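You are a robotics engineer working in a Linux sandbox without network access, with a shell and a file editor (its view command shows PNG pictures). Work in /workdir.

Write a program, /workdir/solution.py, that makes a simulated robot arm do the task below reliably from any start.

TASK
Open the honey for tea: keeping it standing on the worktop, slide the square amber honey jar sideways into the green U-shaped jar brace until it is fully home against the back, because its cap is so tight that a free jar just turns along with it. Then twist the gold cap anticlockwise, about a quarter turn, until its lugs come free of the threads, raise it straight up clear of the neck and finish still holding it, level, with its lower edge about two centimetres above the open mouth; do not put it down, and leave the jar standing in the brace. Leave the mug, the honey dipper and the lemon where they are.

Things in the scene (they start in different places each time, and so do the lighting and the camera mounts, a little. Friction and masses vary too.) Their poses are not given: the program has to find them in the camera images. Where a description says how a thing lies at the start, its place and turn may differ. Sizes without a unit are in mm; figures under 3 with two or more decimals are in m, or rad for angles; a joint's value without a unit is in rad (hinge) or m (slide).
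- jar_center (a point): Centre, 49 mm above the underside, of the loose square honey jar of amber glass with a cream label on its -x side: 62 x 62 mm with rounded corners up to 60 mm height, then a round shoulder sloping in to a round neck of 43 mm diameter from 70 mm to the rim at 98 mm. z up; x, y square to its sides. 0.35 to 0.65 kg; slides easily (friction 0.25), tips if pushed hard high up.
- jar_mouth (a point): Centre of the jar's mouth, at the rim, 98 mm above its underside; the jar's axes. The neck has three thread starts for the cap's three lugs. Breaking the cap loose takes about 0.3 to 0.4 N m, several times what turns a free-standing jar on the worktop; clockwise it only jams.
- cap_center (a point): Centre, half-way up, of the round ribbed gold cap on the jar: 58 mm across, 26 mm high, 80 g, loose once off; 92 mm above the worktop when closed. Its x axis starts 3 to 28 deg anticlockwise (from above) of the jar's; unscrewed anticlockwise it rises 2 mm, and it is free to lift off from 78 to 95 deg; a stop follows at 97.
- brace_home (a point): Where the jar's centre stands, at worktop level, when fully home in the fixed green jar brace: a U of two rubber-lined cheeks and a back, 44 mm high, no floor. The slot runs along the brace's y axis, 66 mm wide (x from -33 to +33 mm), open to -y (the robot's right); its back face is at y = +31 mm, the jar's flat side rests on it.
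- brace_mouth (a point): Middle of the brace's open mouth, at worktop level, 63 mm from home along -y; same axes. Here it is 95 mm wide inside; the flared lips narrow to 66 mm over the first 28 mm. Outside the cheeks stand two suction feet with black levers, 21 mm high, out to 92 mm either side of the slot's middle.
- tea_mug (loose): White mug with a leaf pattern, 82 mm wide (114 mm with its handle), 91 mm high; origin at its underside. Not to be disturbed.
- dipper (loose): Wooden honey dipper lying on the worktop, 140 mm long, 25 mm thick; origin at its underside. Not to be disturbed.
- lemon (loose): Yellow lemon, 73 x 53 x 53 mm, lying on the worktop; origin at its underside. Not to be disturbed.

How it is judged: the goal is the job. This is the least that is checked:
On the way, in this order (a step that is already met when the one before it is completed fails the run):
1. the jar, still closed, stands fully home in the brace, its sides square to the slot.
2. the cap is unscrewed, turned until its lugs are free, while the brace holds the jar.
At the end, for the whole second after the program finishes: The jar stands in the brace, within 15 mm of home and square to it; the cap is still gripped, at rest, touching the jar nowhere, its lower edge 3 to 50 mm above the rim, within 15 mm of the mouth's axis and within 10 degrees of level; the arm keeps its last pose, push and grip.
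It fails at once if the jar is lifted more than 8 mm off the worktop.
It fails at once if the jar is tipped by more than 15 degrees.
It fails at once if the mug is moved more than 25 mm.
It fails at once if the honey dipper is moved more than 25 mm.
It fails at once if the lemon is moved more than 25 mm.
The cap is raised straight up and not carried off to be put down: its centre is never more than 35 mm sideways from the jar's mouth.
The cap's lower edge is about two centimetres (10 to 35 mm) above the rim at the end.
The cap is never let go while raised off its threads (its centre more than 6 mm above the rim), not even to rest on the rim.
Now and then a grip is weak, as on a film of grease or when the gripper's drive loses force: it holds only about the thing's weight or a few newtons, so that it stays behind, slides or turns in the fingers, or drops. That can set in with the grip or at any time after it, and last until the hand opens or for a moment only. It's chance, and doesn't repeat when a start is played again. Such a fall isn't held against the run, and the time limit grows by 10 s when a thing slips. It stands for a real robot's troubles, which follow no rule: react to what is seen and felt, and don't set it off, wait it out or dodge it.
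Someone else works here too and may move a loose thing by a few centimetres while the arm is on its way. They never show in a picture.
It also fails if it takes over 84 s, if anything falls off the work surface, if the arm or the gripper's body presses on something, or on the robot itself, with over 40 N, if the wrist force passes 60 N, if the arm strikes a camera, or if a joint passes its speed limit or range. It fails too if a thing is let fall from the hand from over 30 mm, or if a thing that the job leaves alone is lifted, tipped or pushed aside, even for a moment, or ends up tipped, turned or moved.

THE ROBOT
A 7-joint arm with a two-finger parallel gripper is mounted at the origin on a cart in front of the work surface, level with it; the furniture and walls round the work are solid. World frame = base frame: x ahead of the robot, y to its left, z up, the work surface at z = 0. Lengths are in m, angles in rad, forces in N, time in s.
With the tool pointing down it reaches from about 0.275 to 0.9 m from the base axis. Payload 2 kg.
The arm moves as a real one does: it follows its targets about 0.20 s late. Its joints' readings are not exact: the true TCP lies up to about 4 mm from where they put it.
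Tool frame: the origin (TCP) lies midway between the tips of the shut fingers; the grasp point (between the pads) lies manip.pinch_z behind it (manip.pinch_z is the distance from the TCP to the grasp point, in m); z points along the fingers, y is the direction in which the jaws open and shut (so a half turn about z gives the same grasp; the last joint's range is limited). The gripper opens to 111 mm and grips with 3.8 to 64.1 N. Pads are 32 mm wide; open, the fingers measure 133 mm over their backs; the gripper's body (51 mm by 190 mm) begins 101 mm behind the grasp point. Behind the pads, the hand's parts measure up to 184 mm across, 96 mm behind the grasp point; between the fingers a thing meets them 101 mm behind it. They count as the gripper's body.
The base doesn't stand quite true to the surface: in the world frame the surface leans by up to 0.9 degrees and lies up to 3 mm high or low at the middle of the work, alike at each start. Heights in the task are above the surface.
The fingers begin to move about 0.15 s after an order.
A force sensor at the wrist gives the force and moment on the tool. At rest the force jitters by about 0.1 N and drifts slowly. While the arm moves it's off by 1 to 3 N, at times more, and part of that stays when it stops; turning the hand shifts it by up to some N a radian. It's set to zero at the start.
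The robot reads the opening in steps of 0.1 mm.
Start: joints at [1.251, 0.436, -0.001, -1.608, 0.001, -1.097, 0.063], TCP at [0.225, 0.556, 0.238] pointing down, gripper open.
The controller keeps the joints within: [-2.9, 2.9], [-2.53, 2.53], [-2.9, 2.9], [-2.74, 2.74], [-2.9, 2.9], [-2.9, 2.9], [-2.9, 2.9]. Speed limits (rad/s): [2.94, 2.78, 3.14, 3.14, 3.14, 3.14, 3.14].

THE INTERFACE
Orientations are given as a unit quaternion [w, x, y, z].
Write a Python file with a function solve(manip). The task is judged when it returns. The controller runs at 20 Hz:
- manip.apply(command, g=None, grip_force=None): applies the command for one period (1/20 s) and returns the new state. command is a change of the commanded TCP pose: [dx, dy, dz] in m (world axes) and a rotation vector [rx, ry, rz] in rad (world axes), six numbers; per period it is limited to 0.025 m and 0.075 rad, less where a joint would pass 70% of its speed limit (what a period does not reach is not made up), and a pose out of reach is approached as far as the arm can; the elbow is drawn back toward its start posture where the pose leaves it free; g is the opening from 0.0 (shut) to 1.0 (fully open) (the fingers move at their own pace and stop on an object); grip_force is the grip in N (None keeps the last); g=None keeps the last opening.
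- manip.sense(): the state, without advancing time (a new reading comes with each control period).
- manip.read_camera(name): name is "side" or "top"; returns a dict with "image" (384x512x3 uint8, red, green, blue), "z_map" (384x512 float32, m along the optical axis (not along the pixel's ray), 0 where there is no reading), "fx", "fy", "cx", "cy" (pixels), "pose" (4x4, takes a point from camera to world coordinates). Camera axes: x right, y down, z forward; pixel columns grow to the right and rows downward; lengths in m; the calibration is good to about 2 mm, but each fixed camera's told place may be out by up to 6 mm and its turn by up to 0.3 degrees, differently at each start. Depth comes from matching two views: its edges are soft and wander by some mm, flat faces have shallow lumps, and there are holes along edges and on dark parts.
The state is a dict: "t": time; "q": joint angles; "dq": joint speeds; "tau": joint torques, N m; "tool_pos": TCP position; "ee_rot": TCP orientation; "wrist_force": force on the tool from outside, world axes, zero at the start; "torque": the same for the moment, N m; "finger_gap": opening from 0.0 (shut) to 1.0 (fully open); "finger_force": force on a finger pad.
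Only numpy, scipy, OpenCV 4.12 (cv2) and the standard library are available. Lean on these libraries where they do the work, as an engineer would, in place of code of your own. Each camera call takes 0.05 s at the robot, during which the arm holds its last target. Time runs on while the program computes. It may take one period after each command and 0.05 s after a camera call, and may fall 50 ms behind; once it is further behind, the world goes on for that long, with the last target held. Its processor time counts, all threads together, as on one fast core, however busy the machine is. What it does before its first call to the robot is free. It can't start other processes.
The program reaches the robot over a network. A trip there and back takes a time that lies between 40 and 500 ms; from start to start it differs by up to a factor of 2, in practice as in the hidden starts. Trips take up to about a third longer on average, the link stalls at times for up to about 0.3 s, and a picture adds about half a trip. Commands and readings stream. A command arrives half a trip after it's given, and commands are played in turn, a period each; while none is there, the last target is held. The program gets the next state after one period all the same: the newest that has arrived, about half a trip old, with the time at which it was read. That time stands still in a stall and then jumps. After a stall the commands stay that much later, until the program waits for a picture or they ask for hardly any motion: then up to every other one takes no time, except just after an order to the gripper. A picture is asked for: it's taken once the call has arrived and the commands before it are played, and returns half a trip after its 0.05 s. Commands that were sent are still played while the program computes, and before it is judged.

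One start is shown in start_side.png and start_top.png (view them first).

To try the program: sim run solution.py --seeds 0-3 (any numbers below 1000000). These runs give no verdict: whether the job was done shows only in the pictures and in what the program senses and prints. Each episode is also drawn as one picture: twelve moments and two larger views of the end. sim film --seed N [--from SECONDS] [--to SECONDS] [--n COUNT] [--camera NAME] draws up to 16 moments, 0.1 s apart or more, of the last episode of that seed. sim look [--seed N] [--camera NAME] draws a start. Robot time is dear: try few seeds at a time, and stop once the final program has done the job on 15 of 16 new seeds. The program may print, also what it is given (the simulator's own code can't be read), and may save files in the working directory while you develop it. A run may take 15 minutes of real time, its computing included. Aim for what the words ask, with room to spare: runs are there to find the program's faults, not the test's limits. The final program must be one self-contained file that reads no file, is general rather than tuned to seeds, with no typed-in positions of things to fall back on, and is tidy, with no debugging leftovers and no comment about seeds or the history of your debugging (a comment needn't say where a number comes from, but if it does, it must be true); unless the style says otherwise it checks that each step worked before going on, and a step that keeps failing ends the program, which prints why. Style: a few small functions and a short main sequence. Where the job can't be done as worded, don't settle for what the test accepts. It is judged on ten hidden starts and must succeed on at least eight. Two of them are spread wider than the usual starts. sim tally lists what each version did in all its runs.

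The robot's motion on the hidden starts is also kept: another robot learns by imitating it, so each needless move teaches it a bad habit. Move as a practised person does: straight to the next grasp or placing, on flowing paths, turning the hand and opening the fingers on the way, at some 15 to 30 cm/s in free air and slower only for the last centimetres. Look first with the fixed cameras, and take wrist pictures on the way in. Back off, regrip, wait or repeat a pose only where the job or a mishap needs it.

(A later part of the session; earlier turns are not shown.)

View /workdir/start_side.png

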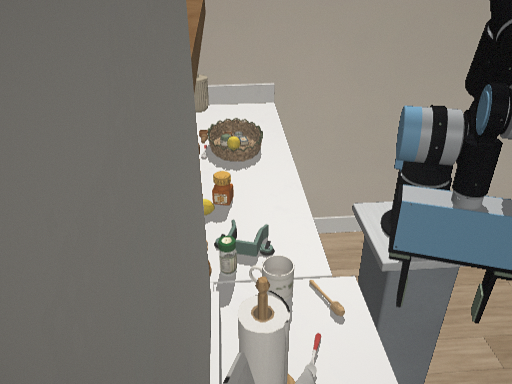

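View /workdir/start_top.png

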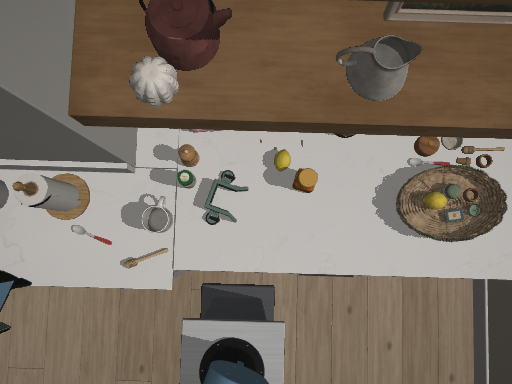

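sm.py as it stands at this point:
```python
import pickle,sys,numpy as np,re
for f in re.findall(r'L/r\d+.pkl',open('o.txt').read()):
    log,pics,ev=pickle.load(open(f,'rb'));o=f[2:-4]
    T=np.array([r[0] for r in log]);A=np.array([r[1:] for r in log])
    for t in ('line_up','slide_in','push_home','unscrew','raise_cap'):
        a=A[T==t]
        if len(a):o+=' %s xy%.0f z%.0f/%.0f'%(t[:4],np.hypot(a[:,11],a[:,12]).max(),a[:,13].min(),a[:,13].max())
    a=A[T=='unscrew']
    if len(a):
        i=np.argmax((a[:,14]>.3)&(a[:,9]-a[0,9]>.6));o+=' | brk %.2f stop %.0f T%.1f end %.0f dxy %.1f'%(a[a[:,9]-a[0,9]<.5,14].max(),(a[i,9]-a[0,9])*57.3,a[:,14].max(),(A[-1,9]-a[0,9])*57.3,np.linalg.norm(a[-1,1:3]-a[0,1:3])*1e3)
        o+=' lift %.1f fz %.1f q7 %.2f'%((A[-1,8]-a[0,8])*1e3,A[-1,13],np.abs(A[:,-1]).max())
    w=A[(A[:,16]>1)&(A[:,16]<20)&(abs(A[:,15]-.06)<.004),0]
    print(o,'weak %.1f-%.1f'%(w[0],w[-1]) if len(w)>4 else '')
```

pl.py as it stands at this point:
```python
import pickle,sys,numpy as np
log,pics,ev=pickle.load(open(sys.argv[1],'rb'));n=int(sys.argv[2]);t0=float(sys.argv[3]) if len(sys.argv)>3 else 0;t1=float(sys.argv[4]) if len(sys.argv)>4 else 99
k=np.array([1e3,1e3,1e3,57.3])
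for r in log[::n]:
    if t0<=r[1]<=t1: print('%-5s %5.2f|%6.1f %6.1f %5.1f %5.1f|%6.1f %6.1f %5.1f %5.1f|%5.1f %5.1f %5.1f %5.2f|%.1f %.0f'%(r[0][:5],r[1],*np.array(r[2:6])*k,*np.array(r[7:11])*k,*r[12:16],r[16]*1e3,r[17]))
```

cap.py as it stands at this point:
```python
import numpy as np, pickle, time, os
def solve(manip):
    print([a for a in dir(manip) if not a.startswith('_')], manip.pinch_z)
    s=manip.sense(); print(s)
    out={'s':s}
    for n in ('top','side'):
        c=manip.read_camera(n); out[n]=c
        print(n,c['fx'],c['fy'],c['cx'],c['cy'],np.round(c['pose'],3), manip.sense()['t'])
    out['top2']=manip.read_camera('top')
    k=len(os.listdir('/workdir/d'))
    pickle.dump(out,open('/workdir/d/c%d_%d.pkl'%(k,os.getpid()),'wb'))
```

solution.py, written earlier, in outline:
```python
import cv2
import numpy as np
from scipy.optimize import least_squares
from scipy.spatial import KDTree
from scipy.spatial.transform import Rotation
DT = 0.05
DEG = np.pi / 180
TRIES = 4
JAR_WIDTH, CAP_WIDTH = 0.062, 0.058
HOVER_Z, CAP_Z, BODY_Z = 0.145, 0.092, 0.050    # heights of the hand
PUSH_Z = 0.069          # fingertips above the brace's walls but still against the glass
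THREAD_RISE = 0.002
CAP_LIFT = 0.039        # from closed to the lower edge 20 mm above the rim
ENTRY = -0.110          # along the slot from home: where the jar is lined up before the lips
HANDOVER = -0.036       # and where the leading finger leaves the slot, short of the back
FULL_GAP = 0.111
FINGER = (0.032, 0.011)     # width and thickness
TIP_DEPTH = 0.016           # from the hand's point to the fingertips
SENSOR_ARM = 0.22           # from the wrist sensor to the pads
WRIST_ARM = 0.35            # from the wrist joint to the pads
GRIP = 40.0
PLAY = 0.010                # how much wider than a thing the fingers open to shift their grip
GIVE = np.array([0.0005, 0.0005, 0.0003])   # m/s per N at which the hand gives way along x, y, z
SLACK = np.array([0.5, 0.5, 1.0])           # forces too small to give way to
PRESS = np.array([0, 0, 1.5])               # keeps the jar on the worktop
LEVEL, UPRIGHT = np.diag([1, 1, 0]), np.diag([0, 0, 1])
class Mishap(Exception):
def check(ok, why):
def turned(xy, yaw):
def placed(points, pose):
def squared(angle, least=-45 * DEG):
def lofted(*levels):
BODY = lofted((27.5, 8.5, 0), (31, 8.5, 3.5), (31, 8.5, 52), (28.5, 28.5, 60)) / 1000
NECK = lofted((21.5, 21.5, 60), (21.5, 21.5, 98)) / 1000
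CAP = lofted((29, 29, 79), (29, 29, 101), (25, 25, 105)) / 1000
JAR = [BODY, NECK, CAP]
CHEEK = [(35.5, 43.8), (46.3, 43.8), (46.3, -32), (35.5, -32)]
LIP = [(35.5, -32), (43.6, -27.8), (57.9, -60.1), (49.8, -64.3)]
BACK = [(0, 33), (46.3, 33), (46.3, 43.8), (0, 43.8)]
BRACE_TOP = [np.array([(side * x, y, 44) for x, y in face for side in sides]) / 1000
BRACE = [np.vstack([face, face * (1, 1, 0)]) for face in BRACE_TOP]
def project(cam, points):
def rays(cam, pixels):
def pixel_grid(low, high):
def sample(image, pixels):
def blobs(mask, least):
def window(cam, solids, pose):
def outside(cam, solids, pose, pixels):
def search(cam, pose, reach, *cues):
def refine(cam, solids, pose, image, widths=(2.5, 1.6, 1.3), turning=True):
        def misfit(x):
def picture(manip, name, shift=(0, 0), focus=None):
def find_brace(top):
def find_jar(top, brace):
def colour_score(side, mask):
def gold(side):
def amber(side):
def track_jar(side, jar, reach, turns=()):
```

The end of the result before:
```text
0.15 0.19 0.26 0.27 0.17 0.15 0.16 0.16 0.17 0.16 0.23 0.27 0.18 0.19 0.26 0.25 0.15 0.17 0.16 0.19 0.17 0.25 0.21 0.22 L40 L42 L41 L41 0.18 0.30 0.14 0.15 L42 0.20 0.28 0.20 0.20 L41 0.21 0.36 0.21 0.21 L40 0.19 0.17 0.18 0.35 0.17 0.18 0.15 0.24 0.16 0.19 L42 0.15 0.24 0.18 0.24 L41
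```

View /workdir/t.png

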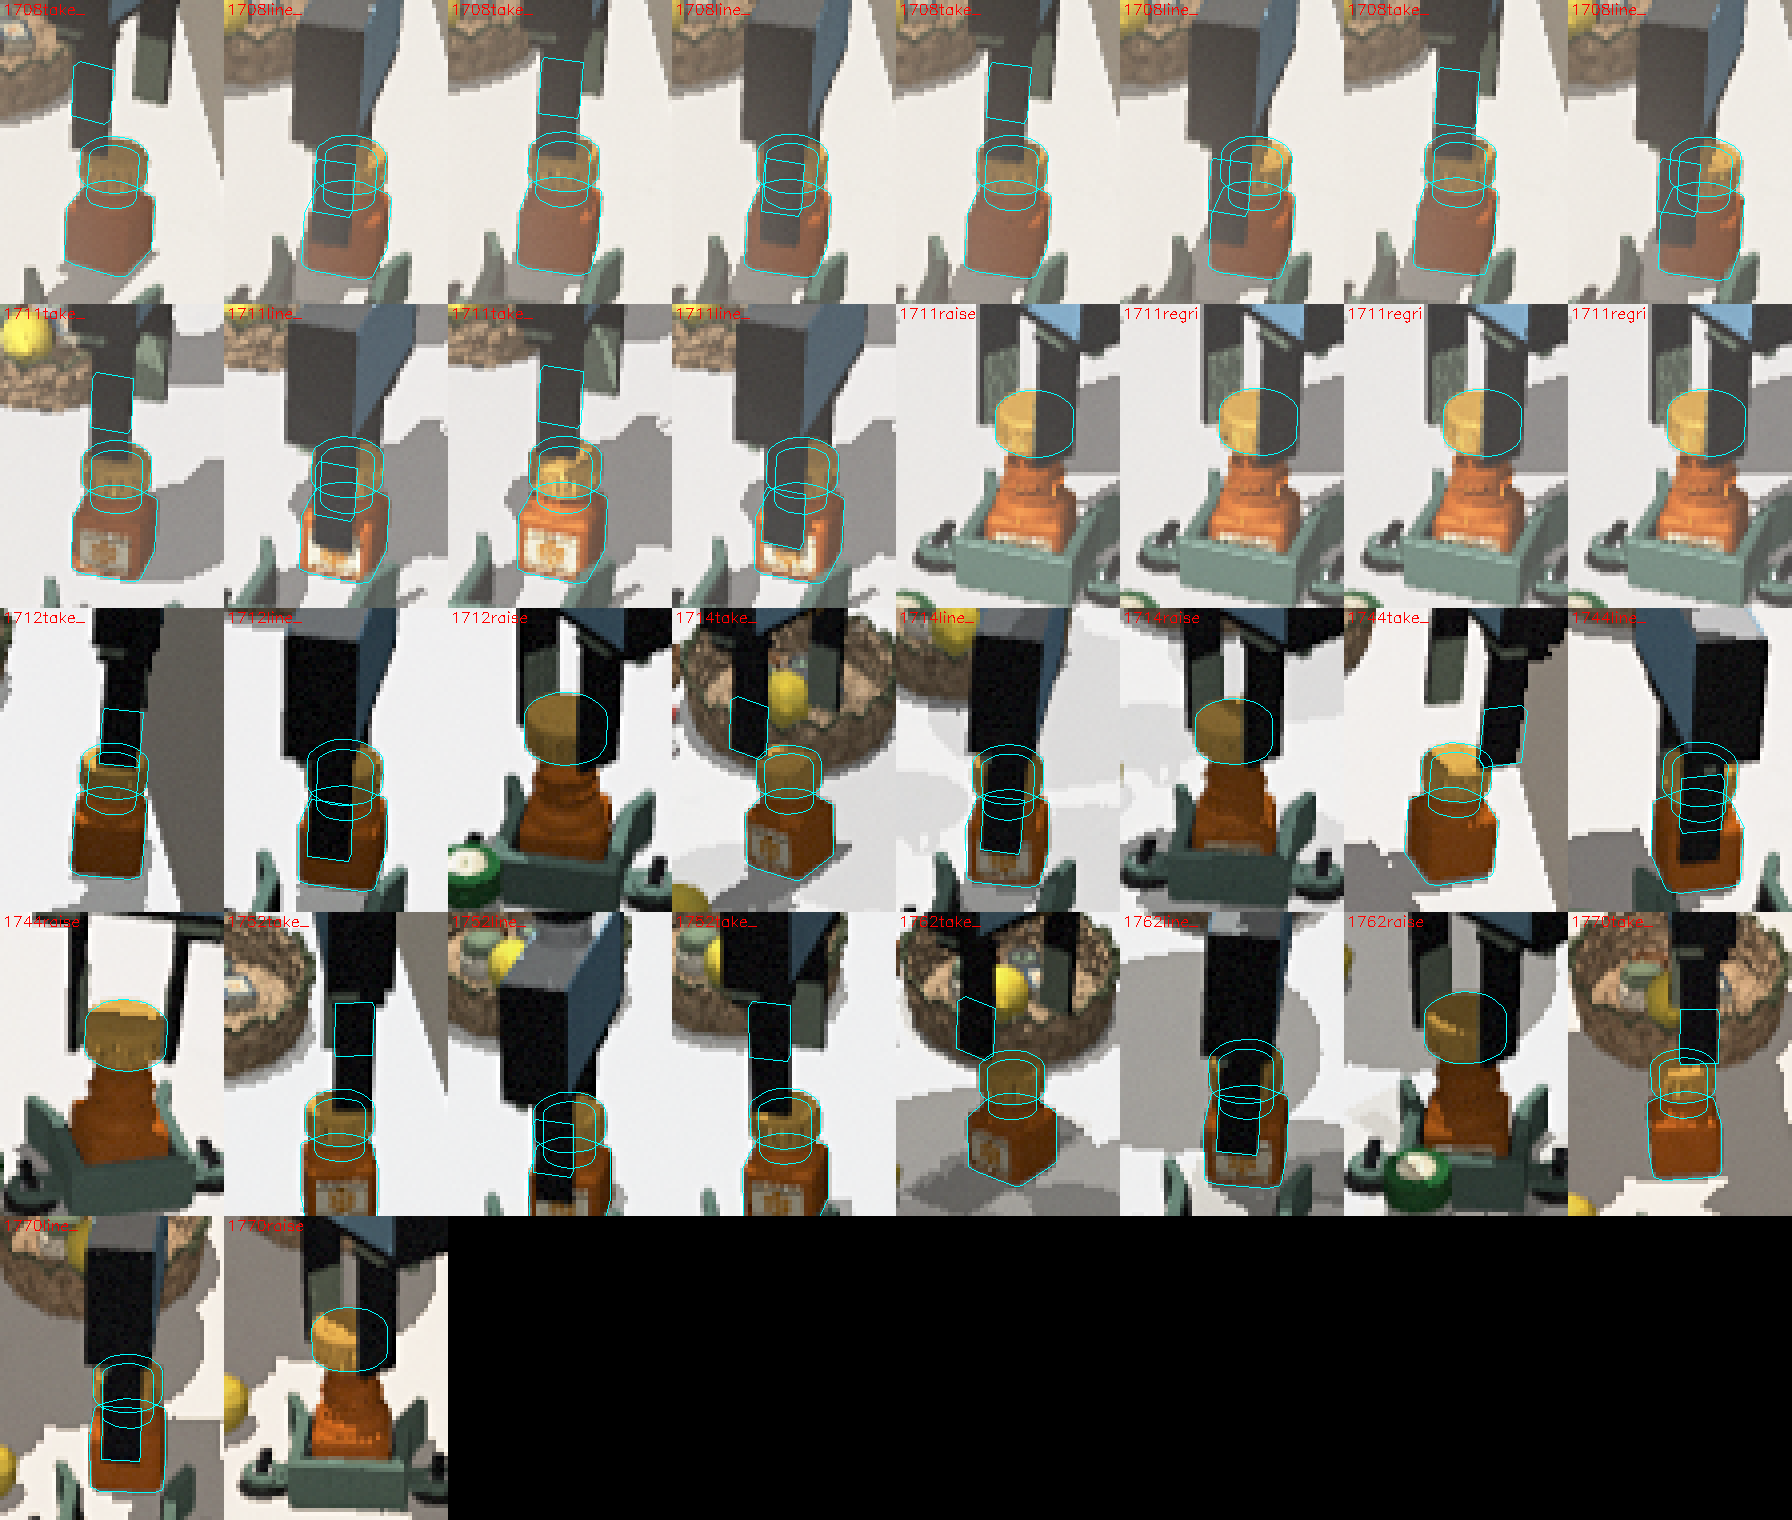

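```bash
cd /workdir; cat > go.sh <<'E'
: > o.txt
for s in "$@"; do sim run dev.py --seeds $s >> o.txt; done
grep -v -e drawn -e printed: -e ' run$' o.txt | sed 's/(forces.*limit)//; s/[0-9.]* find_brace//;s/track_jar/tj/g;s/hand_error/he/g;s/  */ /g'; python sm.py
E
python mkdev.py; bash go.sh 10-11 15 17; f=$(grep -o 'L/r.*pkl' o.txt|tail -1); python pl.py $f 2 10 16
```

```bash
cd /workdir; mkdir -p e; cat > cap.py <<'E'
import pickle,os
def solve(manip):
    out={'s':manip.sense(),'top':manip.read_camera('top'),'side':manip.read_camera('side')}
    pickle.dump(out,open('/workdir/e/c%d.pkl'%os.getpid(),'wb'))
E
sim run cap.py --seeds 100-139 | tail -1; cat > v9.py <<'E'
import solution as S,pickle,glob,numpy as np,cv2
from solution import *
class M:
    def __init__(s,o):s.o=o
    def read_camera(s,n):return s.o[n]
    def sense(s):return s.o['s']
o=S.refine;F=[]
def rf(c,sol,*a,**k):
    r=o(c,sol,*a,**k);F.append((sol,r[0]));return r
S.refine=rf;R=[];K=[1e3,1e3,57.3];np.set_printoptions(suppress=True)
for f in sorted(glob.glob('e/*'))+sorted(glob.glob('d/*')):
    F.clear();d=pickle.load(open(f,'rb'))
    try: sc=Scene(M(d))
    except Mishap as e: print(f,e,[round(float(x[1]),2) for x in F]);continue
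    p,gap=plan_grasp(sc,1.19);cv=route(sc)
    backs=turned([(u,s*(gap/2+.011)) for u in np.linspace(-.016,.016,5) for s in(-1,1)],p[3])+p[:2]
    print(f[2:-4],(sc.brace*K).round(),(sc.jar*K).round(),(sc.shift_at_jar*1e3).round(),((sc.shift_at_brace-sc.shift_at_jar)*1e3).round(),'fit %.2f %.2f %.2f %.2f'%(F[0][1],F[-3][1],F[-2][1],F[-1][1]),'yaw %.0f turn %.0f lean %.1f gap %.0f room %.0f path %.0f'%(p[3]/DEG,(sc.brace[2]-p[3])/DEG,p[4]/DEG,gap*1e3,sc.clearance(backs,.05).min()*1e3,sc.clearance(cv,.1).min()*1e3))
    c=d['top'];im=cv2.resize(c['image'][130:270,170:390],None,fx=1.3,fy=1.3);P=lambda xy,z:((project(c,np.c_[xy,np.full(len(xy),z)])-[170,130])*1.3).astype(int)
    cv2.polylines(im,[P(cv,.03)],False,(255,0,0),1)
    for q in P(backs,.04):cv2.circle(im,q,1,(0,0,255),-1)
    cv2.putText(im,f[3:-4],(2,12),0,.4,(255,0,0));R.append(im)
while len(R)%7:R.append(R[0]*0)
cv2.imwrite('t.png',np.vstack([np.hstack(R[i:i+7]) for i in range(0,len(R),7)])[...,::-1])
E
python v9.py
```

View /workdir/t.png

```text
seed 10: ran (20.58 s, 0.23 s of it while the program computed)
 peaks : {'wrist_N': 13.52, 'joint_speed': 0.28}
 The jar is open and the cap is held above it.
 [456.9 -64.3 -14.6] | 0.0 find_jar [ 421.5 -225. 59.1] | 0.0 tj [ 1.7 10.6 0. ] | 0.0 plan_grasp -31 0.0 100 | 4.0 tj [-0. -1.2 0. ] | 4.0 he [-1.6 0.1] | 7.5 tj [ 2.7 -3.5 0. ] | 7.5 he [-1.1 0.1] | 7.5 line_up [-0.3, 3.4, 0.9] | 12.9 push_home [ 0. -7.2] | 18.8 cap_lift 43.0
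 L/r2050.pkl
seed 11: ran (24.47 s, 0.22 s of it while the program computed)
 peaks : {'wrist_N': 14.42, 'joint_speed': 0.26}
 Trying again: the grip on the cap gave way.
 The jar is open and the cap is held above it.
 [480.9 -44.8 -19.1] | 0.0 find_jar [ 455.8 -213.9 71. ] | 0.0 tj [18.3 -1.9 0. ] | 0.0 plan_grasp -19 0.0 100 | 4.1 tj [-0. -0.6 0. ] | 4.1 he [-8.8 0.4] | 7.6 tj [ 2.4 -3.3 0. ] | 7.6 he [-7.4 0.4] | 7.6 line_up [6.7, 5.6, -0.5] | 13.1 push_home [ 0. -3.2] | 14.2 cap_lift 2.0 | 22.6 cap_lift 40.0
 L/r2051.pkl
seed 15: ran (23.53 s, 0.17 s of it while the program computed)
 peaks : {'wrist_N': 36.77, 'joint_speed': 0.28}
 The jar catches; easing back.
 The jar is open and the cap is held above it.
 [539.2 -76.6 -18.3] | 0.0 find_jar [ 427.6 -240.4 -1. ] | 0.0 tj [-2.5 4.7 0. ] | 0.0 plan_grasp -1 0.0 100 | 4.1 tj [-0.2 -1.1 0. ] | 4.1 he [-4.9 0.6] | 7.7 tj [ 0.4 -1.1 0. ] | 7.7 he [-2.7 0.1] | 7.7 line_up [5.1, 0.8, -2.4] | 16.1 push_home [ 0. -4.8] | 21.7 cap_lift 41.0
 L/r2085.pkl
seed 17: ran (20.75 s, 0.2 s of it while the program computed)
 peaks : {'wrist_N': 10.71, 'joint_speed': 0.26}
 The jar is open and the cap is held above it.
 [ 519.3 -103.4 -6.7] | 0.0 find_jar [ 526.8 -324.4 93.4] | 0.0 tj [ 3.9 -10.7 0. ] | 0.0 plan_grasp 3 1.2 100 | 4.4 tj [-0. 0.2 0. ] | 4.4 he [-9.1 0.1] | 8.2 tj [ 2.3 -2. 0. ] | 8.2 he [-6.1 0.1] | 8.2 line_up [8.7, 0.8, -2.6] | 13.8 push_home [ 0. -4.6] | 18.9 cap_lift 40.0
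 L/r2104.pkl
r2050 line xy2 z-6/6 slid xy3 z-3/13 push xy14 z-2/6 unsc xy10 z-3/7 rais xy3 z-1/1 | brk 0.07 stop 67 T1.0 end 56 dxy 1.0 lift 38.5 fz -0.7 q7 1.02 
r2051 line xy3 z-6/9 slid xy7 z-6/10 push xy12 z-2/15 unsc xy10 z-6/6 rais xy3 z-2/1 | brk 0.05 stop 65 T0.8 end 54 dxy 1.7 lift 40.6 fz -1.0 q7 0.85 weak 13.6-15.9
r2085 line xy3 z-7/-1 slid xy42 z-7/25 push xy13 z-7/2 unsc xy8 z-5/5 rais xy6 z-2/1 | brk 0.06 stop 62 T1.5 end 51 dxy 0.1 lift 37.9 fz -0.7 q7 0.83 
r2104 line xy3 z-6/2 slid xy6 z4/8 push xy11 z-4/3 unsc xy9 z-4/2 rais xy4 z-2/0 | brk 0.08 stop 60 T1.0 end 49 dxy 1.5 lift 37.9 fz -0.9 q7 1.05 
slide 10.07| 521.6 -156.2  50.3  -6.7| 520.9 -165.7  51.2  -6.8| -1.6  -5.1   5.0 -0.07|61.8 40
slide 10.16| 521.9 -153.6  50.3  -6.7| 521.1 -163.3  51.2  -6.8| -1.5  -5.1   5.0 -0.06|61.8 40
slide 10.25| 522.1 -151.0  50.4  -6.7| 521.3 -160.7  51.2  -6.8| -1.5  -5.2   5.1 -0.05|61.8 40
slide 10.37| 522.4 -148.4  50.5  -6.7| 521.6 -157.5  51.2  -6.8| -1.5  -5.2   5.6 -0.06|61.8 40
slide 10.47| 522.7 -145.8  50.6  -6.7| 521.9 -154.8  51.2  -6.8| -1.4  -5.2   4.8 -0.06|61.8 40
slide 10.54| 523.0 -143.3  50.7  -6.7| 522.1 -152.8  51.2  -6.7| -1.4  -5.2   5.0 -0.06|61.8 40
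slide 10.67| 523.2 -141.0  50.7  -6.7| 522.5 -149.3  51.3  -6.7| -1.3  -5.3   4.7 -0.04|61.8 40
slide 10.75| 523.4 -139.7  50.8  -6.7| 522.7 -147.0  51.3  -6.7| -1.3  -5.2   4.5 -0.05|61.8 40
slide 10.88| 523.4 -139.3  50.8  -6.7| 523.0 -143.7  51.3  -6.7| -1.1  -4.9   3.8 -0.05|61.8 40
push_ 10.97| 523.4 -139.3  50.9  -6.7| 523.2 -141.3  51.3  -6.7| -1.0  -4.6   3.3 -0.04|61.8 40
push_ 11.06| 523.4 -139.3  50.9  -6.7| 523.4 -139.9  51.3  -6.7| -0.9  -4.3   2.6 -0.05|61.8 40
push_ 11.17| 523.4 -139.3  50.9  -6.7| 523.4 -138.9  51.3  -6.7| -0.8  -4.0   1.4 -0.04|61.8 40
push_ 11.27| 523.4 -139.3  50.9  -6.7| 523.5 -138.1  51.3  -6.7| -0.1  -0.0   0.1 -0.01|67.0 0
push_ 11.37| 523.4 -139.3  51.1  -6.7| 523.5 -137.2  51.2  -6.6|  0.0   0.0  -0.1 -0.00|71.3 0
push_ 11.46| 522.9 -139.2  54.4  -6.7| 523.6 -137.6  51.3  -6.6| -0.0   0.0  -0.0 -0.01|72.0 0
push_ 11.57| 521.8 -139.0  61.8  -6.7| 523.6 -138.2  51.5  -6.7| -0.0  -0.0   0.0 -0.00|72.0 0
push_ 11.67| 521.2 -137.3  67.6  -6.7| 523.6 -138.6  51.9  -6.7|  0.2  -0.0  -0.4  0.00|72.0 0
push_ 11.77| 521.4 -133.5  69.0  -6.7| 521.8 -138.5  54.1  -6.7| -0.1  -0.0  -0.5 -0.00|72.0 0
push_ 11.88| 522.0 -129.1  69.0  -6.7| 521.5 -138.4  60.2  -6.7| -0.0  -0.2   0.3 -0.01|72.0 0
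push_ 11.97| 522.5 -124.6  69.0  -6.7| 522.3 -137.2  66.1  -6.8|  0.1  -0.2   0.8 -0.00|72.0 0
push_ 12.07| 523.0 -120.1  69.0  -6.7| 522.5 -134.3  68.9  -6.7|  0.1  -0.1   0.5 -0.01|72.0 0
push_ 12.17| 523.5 -115.7  69.0  -6.7| 522.8 -130.5  69.6  -6.7| -0.1  -1.7  -1.5  0.01|72.0 1
push_ 12.24| 524.1 -111.2  69.0  -6.7| 523.1 -127.3  69.6  -6.7|  0.0  -1.5  -1.4  0.00|72.0 1
push_ 12.38| 524.5 -107.2  69.0  -6.7| 523.6 -122.0  69.7  -6.7|  1.7  -3.2  -1.2 -0.07|72.1 1
push_ 12.47| 524.8 -104.9  69.0  -6.7| 524.1 -118.1  70.0  -6.7|  2.0  -3.6  -0.6 -0.08|72.1 2
push_ 12.56| 524.9 -104.1  69.0  -6.7| 524.7 -113.7  70.0  -6.7|  2.4  -3.7  -0.4 -0.11|72.1 2
push_ 12.66| 525.0 -103.4  69.0  -6.7| 525.2 -109.3  70.0  -6.7|  2.7  -3.8  -0.3 -0.11|72.1 2
push_ 12.77| 525.1 -102.7  69.0  -6.7| 525.5 -106.1  69.9  -6.6|  3.1  -4.2  -0.4 -0.14|72.1 2
push_ 12.84| 525.1 -102.0  69.0  -6.7| 525.6 -104.9  69.9  -6.6|  3.3  -4.5  -0.4 -0.15|72.1 2
push_ 12.97| 525.2 -101.3  69.0  -6.7| 525.8 -103.9  69.9  -6.7|  3.5  -4.8  -0.5 -0.15|72.1 2
push_ 13.06| 525.3 -100.6  69.0  -6.7| 525.8 -103.3  69.9  -6.7|  3.5  -4.8  -0.3 -0.16|72.1 2
push_ 13.17| 525.3 -100.4  69.0  -6.7| 525.9 -102.9  70.0  -6.7|  3.4  -6.8  -1.0 -0.16|72.1 3
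push_ 13.27| 525.1 -102.4  69.7  -6.7| 525.9 -102.8  70.0  -6.7|  3.3  -8.4  -1.6 -0.17|72.1 4
push_ 13.35| 524.7 -106.1  72.6  -6.7| 525.9 -102.8  70.0  -6.7|  3.2  -9.8  -2.0 -0.17|72.1 5
push_ 13.47| 524.5 -107.7  79.5  -6.7| 525.9 -102.7  70.1  -6.7|  2.9 -10.6  -2.3 -0.15|72.1 5
push_ 13.57| 524.5 -107.8  87.4  -6.7| 525.7 -102.8  70.4  -6.6|  2.8  -4.7  -3.8 -0.12|72.1 2
push_ 13.68| 524.5 -107.8  91.4  -6.7| 523.0 -103.0  72.4  -6.6| -0.0   0.1  -0.5 -0.00|72.0 0
push_ 13.77| 524.5 -107.8  92.0  -6.7| 522.6 -104.3  77.2  -6.7|  0.1  -0.0  -0.9  0.01|72.0 0
push_ 13.85| 524.5 -107.8  92.0  -6.7| 523.9 -105.4  83.5  -6.7|  0.2  -0.1  -0.8  0.01|72.0 0
push_ 13.97| 524.5 -107.8  92.0  -6.7| 525.3 -106.1  90.3  -6.6|  0.2  -0.1   0.4  0.01|72.0 0
push_ 14.07| 524.5 -107.8  92.0  -6.7| 525.2 -106.5  92.3  -6.6|  0.1  -0.0  -0.1  0.01|72.0 0
push_ 14.17| 524.5 -107.8  92.0  -6.7| 524.7 -107.3  92.5  -6.6|  0.5   0.1  -2.0 -0.03|57.8 40
push_ 14.28| 524.5 -107.8  92.0  -6.7| 524.7 -107.5  92.5  -6.7|  1.5   1.7  -1.9 -0.00|57.8 40
unscr 14.38| 524.5 -107.7  91.9  -6.5| 524.7 -107.5  92.4  -6.7|  1.5   1.2  -0.8 -0.03|57.8 40
unscr 14.46| 524.6 -107.6  92.0  -5.1| 524.7 -107.5  92.4  -6.7|  1.4   1.3   0.7 -0.01|57.8 40
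unscr 14.55| 524.6 -107.4  92.0  -1.9| 524.7 -107.5  92.4  -6.7|  1.0   1.0  -1.5 -0.00|57.8 40
unscr 14.66| 524.6 -107.3  92.1   3.0| 524.8 -107.5  92.5  -6.4|  0.7   0.5  -3.4  0.03|57.8 40
unscr 14.76| 524.7 -107.2  92.1   8.4| 524.7 -107.3  92.5  -5.2|  0.9   0.5  -3.0  0.05|57.8 40
unscr 14.79| 524.7 -107.1  92.2  13.9| 524.7 -107.2  92.5  -4.5|  1.3   0.1  -3.2  0.07|57.8 40
unscr 14.97| 524.8 -107.1  92.3  19.4| 524.6 -107.2  92.8   2.1|  0.7  -1.0  -2.7  0.07|57.8 40
unscr 15.07| 524.8 -107.0  92.3  24.9| 524.6 -107.2  92.9   5.4|  0.7  -0.7  -3.2  0.08|57.8 40
unscr 15.18| 524.8 -107.0  92.4  30.4| 524.4 -107.4  93.0   9.6|  0.3  -0.5  -1.0  0.06|57.8 40
unscr 15.24| 524.8 -106.9  92.5  35.9| 524.4 -107.3  93.0  12.8|  0.1  -0.5   0.2  0.08|57.8 40
unscr 15.34| 524.8 -106.9  92.6  41.2| 524.5 -107.0  93.1  17.8|  0.2  -0.2  -0.4  0.08|57.8 40
unscr 15.47| 524.8 -106.8  92.7  45.5| 524.8 -107.0  93.3  24.5|  0.5   0.0   0.8  0.08|57.8 40
unscr 15.57| 524.8 -106.7  92.8  48.4| 524.9 -107.0  93.5  30.4|  0.4   0.1   1.4  0.07|57.8 40
unscr 15.68| 524.8 -106.7  92.8  50.4| 525.1 -107.0  93.7  35.8|  0.6  -0.0   1.3  0.08|57.8 40
unscr 15.75| 524.8 -106.6  92.8  52.0| 525.1 -107.0  93.8  39.5|  0.6  -0.2   1.6  0.08|57.8 40
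unscr 15.87| 524.8 -106.5  92.8  53.6| 525.1 -107.0  93.9  44.3|  0.6  -0.2   0.5  0.09|57.8 40
unscr 15.97| 524.9 -106.5  92.8  55.2| 525.1 -107.0  94.0  47.6|  0.7  -0.2  -0.0  0.11|57.8 40
```

```text
40 run
c2156 [512.   2. -18.] [ 508. -368.   58.] [ -7. -16.] [0. 3.] fit 0.14 0.16 0.15 0.23 yaw -32 turn 13 lean 0.0 gap 100 room 50 path 68
c2157 [473. -26.  12.] [ 524. -308.    8.] [3. 4.] [0. 2.] fit 0.10 0.18 0.14 0.21 yaw 8 turn 4 lean 0.0 gap 100 room 50 path 68
c2158 [425. -53.   2.] [ 553. -171.   62.] [-0.  6.] [-0. -6.] fit 0.10 0.14 0.13 0.22 yaw -28 turn 30 lean 1.0 gap 100 room 50 path 68
e/c2159.pkl the brace is not to be seen [0.3]
c2188 [492.  19. -15.] [ 536. -165.   13.] [-1.  4.] [-0. -5.] fit 0.11 0.21 0.16 0.23 yaw 13 turn -28 lean 0.0 gap 100 room 48 path 68
c2191 [500.  49.  -1.] [ 472. -300.   91.] [ 6. 13.] [ 1. -0.] fit 0.12 0.19 0.14 0.28 yaw 1 turn -3 lean 0.0 gap 100 room 50 path 68
c2194 [ 443. -101.   -3.] [ 447. -346.   59.] [-4.  1.] [-0. -4.] fit 0.10 0.12 0.16 0.26 yaw -31 turn 27 lean 0.0 gap 100 room 50 path 68
c2197 [ 484. -102.    7.] [ 430. -309.   70.] [ -5. -10.] [1. 0.] fit 0.11 0.11 0.15 0.23 yaw -20 turn 27 lean 0.0 gap 100 room 50 path 68
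c2220 [475. -33.  -7.] [ 457. -377.   42.] [ -5. -20.] [0. 8.] fit 0.09 0.19 0.13 0.28 yaw 42 turn -49 lean 0.0 gap 100 room 50 path 68
c2223 [428.  16.  -8.] [ 534. -249.   34.] [ -1. -28.] [-2.  6.] fit 0.10 0.16 0.14 0.29 yaw 34 turn -42 lean 0.8 gap 100 room 50 path 68
c2231 [477. -71.  -2.] [ 377. -262.   15.] [-9. 24.] [-2. -7.] fit 0.10 0.16 0.16 0.22 yaw 15 turn -17 lean 0.0 gap 100 room 50 path 68
c2234 [432. -53.   4.] [ 445. -335.   68.] [-5.  0.] [ 1. -1.] fit 0.10 0.12 0.15 0.20 yaw -22 turn 26 lean 0.0 gap 100 room 50 path 68
c2252 [460.  31. -19.] [ 431. -275.  -13.] [ 6. 17.] [-1. -2.] fit 0.08 0.20 0.13 0.23 yaw -13 turn -6 lean 0.0 gap 100 room 50 path 68
c2255 [431.  78.   3.] [ 482. -112.   76.] [-4.  7.] [ 1. -2.] fit 0.11 0.18 0.13 0.26 yaw -14 turn 17 lean 0.0 gap 100 room 50 path 68
c2258 [ 456. -145.    6.] [ 367. -371.    3.] [-9. -9.] [1. 2.] fit 0.10 0.13 0.17 0.23 yaw 3 turn 3 lean 0.0 gap 100 room 50 path 68
c2266 [ 459. -109.   10.] [ 422. -402.   59.] [-4. -8.] [0. 5.] fit 0.11 0.13 0.17 0.24 yaw 59 turn -48 lean 0.0 gap 100 room 50 path 68
c2279 [525.  34.  15.] [ 435. -146.   83.] [-3.  5.] [ 0. -4.] fit 0.11 0.19 0.15 0.18 yaw -7 turn 22 lean 0.0 gap 100 room 50 path 68
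c2287 [531.  38.  -7.] [ 509. -404.  -13.] [ -2. -18.] [-1.  7.] fit 0.11 0.15 0.21 0.28 yaw -13 turn 6 lean 0.0 gap 100 room 32 path 68
c2295 [480. -82. -12.] [ 512. -371.    7.] [-4. -3.] [-1.  3.] fit 0.10 0.17 0.16 0.25 yaw 7 turn -19 lean 0.0 gap 100 room 50 path 68
c2298 [526.  45. -15.] [ 446. -294.   14.] [  2. -18.] [1. 8.] fit 0.10 0.22 0.19 0.28 yaw 14 turn -29 lean 0.0 gap 100 room 50 path 68
c2311 [ 450. -112.    4.] [ 555. -312.   36.] [ -4. -14.] [0. 1.] fit 0.10 0.18 0.16 0.21 yaw 36 turn -32 lean 5.7 gap 100 room 50 path 60
c2319 [490. -35.   1.] [ 487. -256.   -7.] [-10. -21.] [1. 5.] fit 0.10 0.18 0.16 0.27 yaw -7 turn 8 lean 0.0 gap 100 room 50 path 68
c2327 [507. -79. -12.] [ 401. -213.   17.] [-5. 10.] [-1. -1.] fit 0.11 0.20 0.11 0.23 yaw 17 turn -29 lean 0.0 gap 100 room 47 path 68
c2330 [457.  69. -13.] [ 378. -234.  -16.] [5. 5.] [-1.  3.] fit 0.09 0.18 0.14 0.25 yaw -16 turn 3 lean 0.0 gap 100 room 50 path 68
c2348 [546. -36.   8.] [ 576. -342.    9.] [ 15. -17.] [0. 5.] fit 0.11 0.21 0.15 0.27 yaw 9 turn -1 lean 7.1 gap 100 room 50 path 68
c2351 [532.  26. -13.] [ 471. -359.   34.] [ 0. -4.] [-1.  1.] fit 0.11 0.16 0.15 0.26 yaw 34 turn -47 lean 0.0 gap 100 room 50 path 68
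c2359 [529.  48.  16.] [ 543. -431.   26.] [-2. -0.] [-0.  1.] fit 0.11 0.17 0.18 0.22 yaw 26 turn -9 lean 4.2 gap 100 room 16 path 68
c2367 [450.  59.  14.] [ 427. -166.   16.] [ 4. 12.] [-1. -1.] fit 0.10 0.22 0.14 0.20 yaw 16 turn -2 lean 0.0 gap 100 room 50 path 68
c2375 [507. -87.  -5.] [ 400. -300.   76.] [ -5. -13.] [0. 3.] fit 0.11 0.16 0.17 0.29 yaw -14 turn 9 lean 0.0 gap 100 room 50 path 68
c2383 [442. -98.  13.] [ 506. -333.   40.] [ 5. -8.] [-1. -4.] fit 0.11 0.11 0.16 0.26 yaw 40 turn -27 lean 0.0 gap 100 room 50 path 68
c2391 [480.  23.  -5.] [ 453. -365.  -10.] [1. 4.] [-1. -0.] fit 0.34 0.19 0.13 0.30 yaw -10 turn 5 lean 0.0 gap 100 room 50 path 68
c2399 [521.  36. -15.] [ 497. -161.   51.] [2. 2.] [-1. -2.] fit 0.12 0.17 0.14 0.22 yaw -39 turn 24 lean 0.0 gap 100 room 50 path 66
c2407 [542.   1.  13.] [ 457. -353.   76.] [ 8. -1.] [-1. -6.] fit 0.13 0.12 0.14 0.19 yaw -14 turn 26 lean 0.0 gap 100 room 50 path 68
c2415 [435.   1.   1.] [ 449. -265.   48.] [8. 6.] [-0. -2.] fit 0.10 0.11 0.14 0.24 yaw 48 turn -47 lean 0.0 gap 100 room 50 path 68
c2428 [430. -32.   9.] [ 448. -359.    2.] [  1. -21.] [-0.  6.] fit 0.11 0.19 0.16 0.20 yaw 2 turn 7 lean 0.0 gap 100 room 50 path 68
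c2430 [430.  61.  17.] [ 457. -386.  -21.] [ -3. -21.] [-2.  8.] fit 0.10 0.22 0.18 0.19 yaw -21 turn 38 lean 0.0 gap 100 room 50 path 68
c2444 [442. -36.  -6.] [ 526. -214.   12.] [  4. -10.] [-1.  4.] fit 0.11 0.20 0.13 0.30 yaw 12 turn -18 lean 0.0 gap 100 room 50 path 68
c2447 [450. -91.   3.] [ 384. -282.   47.] [-10.   5.] [0. 1.] fit 0.10 0.16 0.14 0.25 yaw 47 turn -44 lean 0.0 gap 100 room 50 path 68
c2460 [431. -15.  15.] [ 445. -323.   51.] [  0. -11.] [0. 3.] fit 0.10 0.18 0.19 0.21 yaw 51 turn -36 lean 0.0 gap 100 room 50 path 68
c2463 [508. -34. -17.] [ 564. -423.  -11.] [  3. -10.] [-1.  2.] fit 0.10 0.16 0.19 0.26 yaw -11 turn -6 lean 6.9 gap 100 room 23 path 68
c0_866 [459. -58. -20.] [ 566. -203.   85.] [  5. -19.] [-1.  7.] fit 0.09 0.20 0.18 0.25 yaw -5 turn -14 lean 3.1 gap 100 room 50 path 64
c1_867 [489.  32.  15.] [ 362. -251.   93.] [-2. 10.] [-1. -6.] fit 0.11 0.13 0.15 0.23 yaw 3 turn 13 lean 0.0 gap 100 room 50 path 68
c2_906 [519. -15. -17.] [ 499. -144.  -20.] [ -4. -18.] [-0.  4.] fit 0.10 0.21 0.19 0.28 yaw -20 turn 3 lean 0.0 gap 86 room 18 path 68
c3_905 [494.  62.   2.] [ 482. -323.   15.] [2. 3.] [-2. -6.] fit 0.10 0.21 0.18 0.25 yaw 15 turn -13 lean 0.0 gap 100 room 50 path 68
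c4_907 [490. -50. -10.] [ 474. -411.  -30.] [-4. -4.] [ 1. -2.] fit 0.11 0.15 0.20 0.24 yaw -30 turn 20 lean 0.0 gap 100 room 46 path 68
c5_904 [456.  96. -17.] [ 450. -356.  -17.] [-11. -10.] [3. 7.] fit 0.10 0.17 0.15 0.24 yaw -17 turn -0 lean 0.0 gap 100 room 50 path 68
c6_936 [489. -28.  -6.] [ 540. -270.   81.] [ 2. -9.] [-1.  0.] fit 0.11 0.17 0.13 0.26 yaw -9 turn 3 lean 1.3 gap 100 room 50 path 64
c7_942 [531.  -8.   9.] [ 551. -305.   33.] [ 1. 11.] [-0. -2.] fit 0.12 0.16 0.17 0.22 yaw 33 turn -23 lean 4.5 gap 100 room 50 path 68
c8_939 [467.  38.  -1.] [ 494. -348.   72.] [ 1. -6.] [-1.  1.] fit 0.10 0.15 0.18 0.27 yaw -18 turn 17 lean 0.0 gap 100 room 50 path 67
c9_945 [ 445. -133.    9.] [ 538. -241.   37.] [  1. -23.] [-0.  6.] fit 0.10 0.18 0.16 0.26 yaw -53 turn 62 lean 0.0 gap 100 room 50 path 63
```

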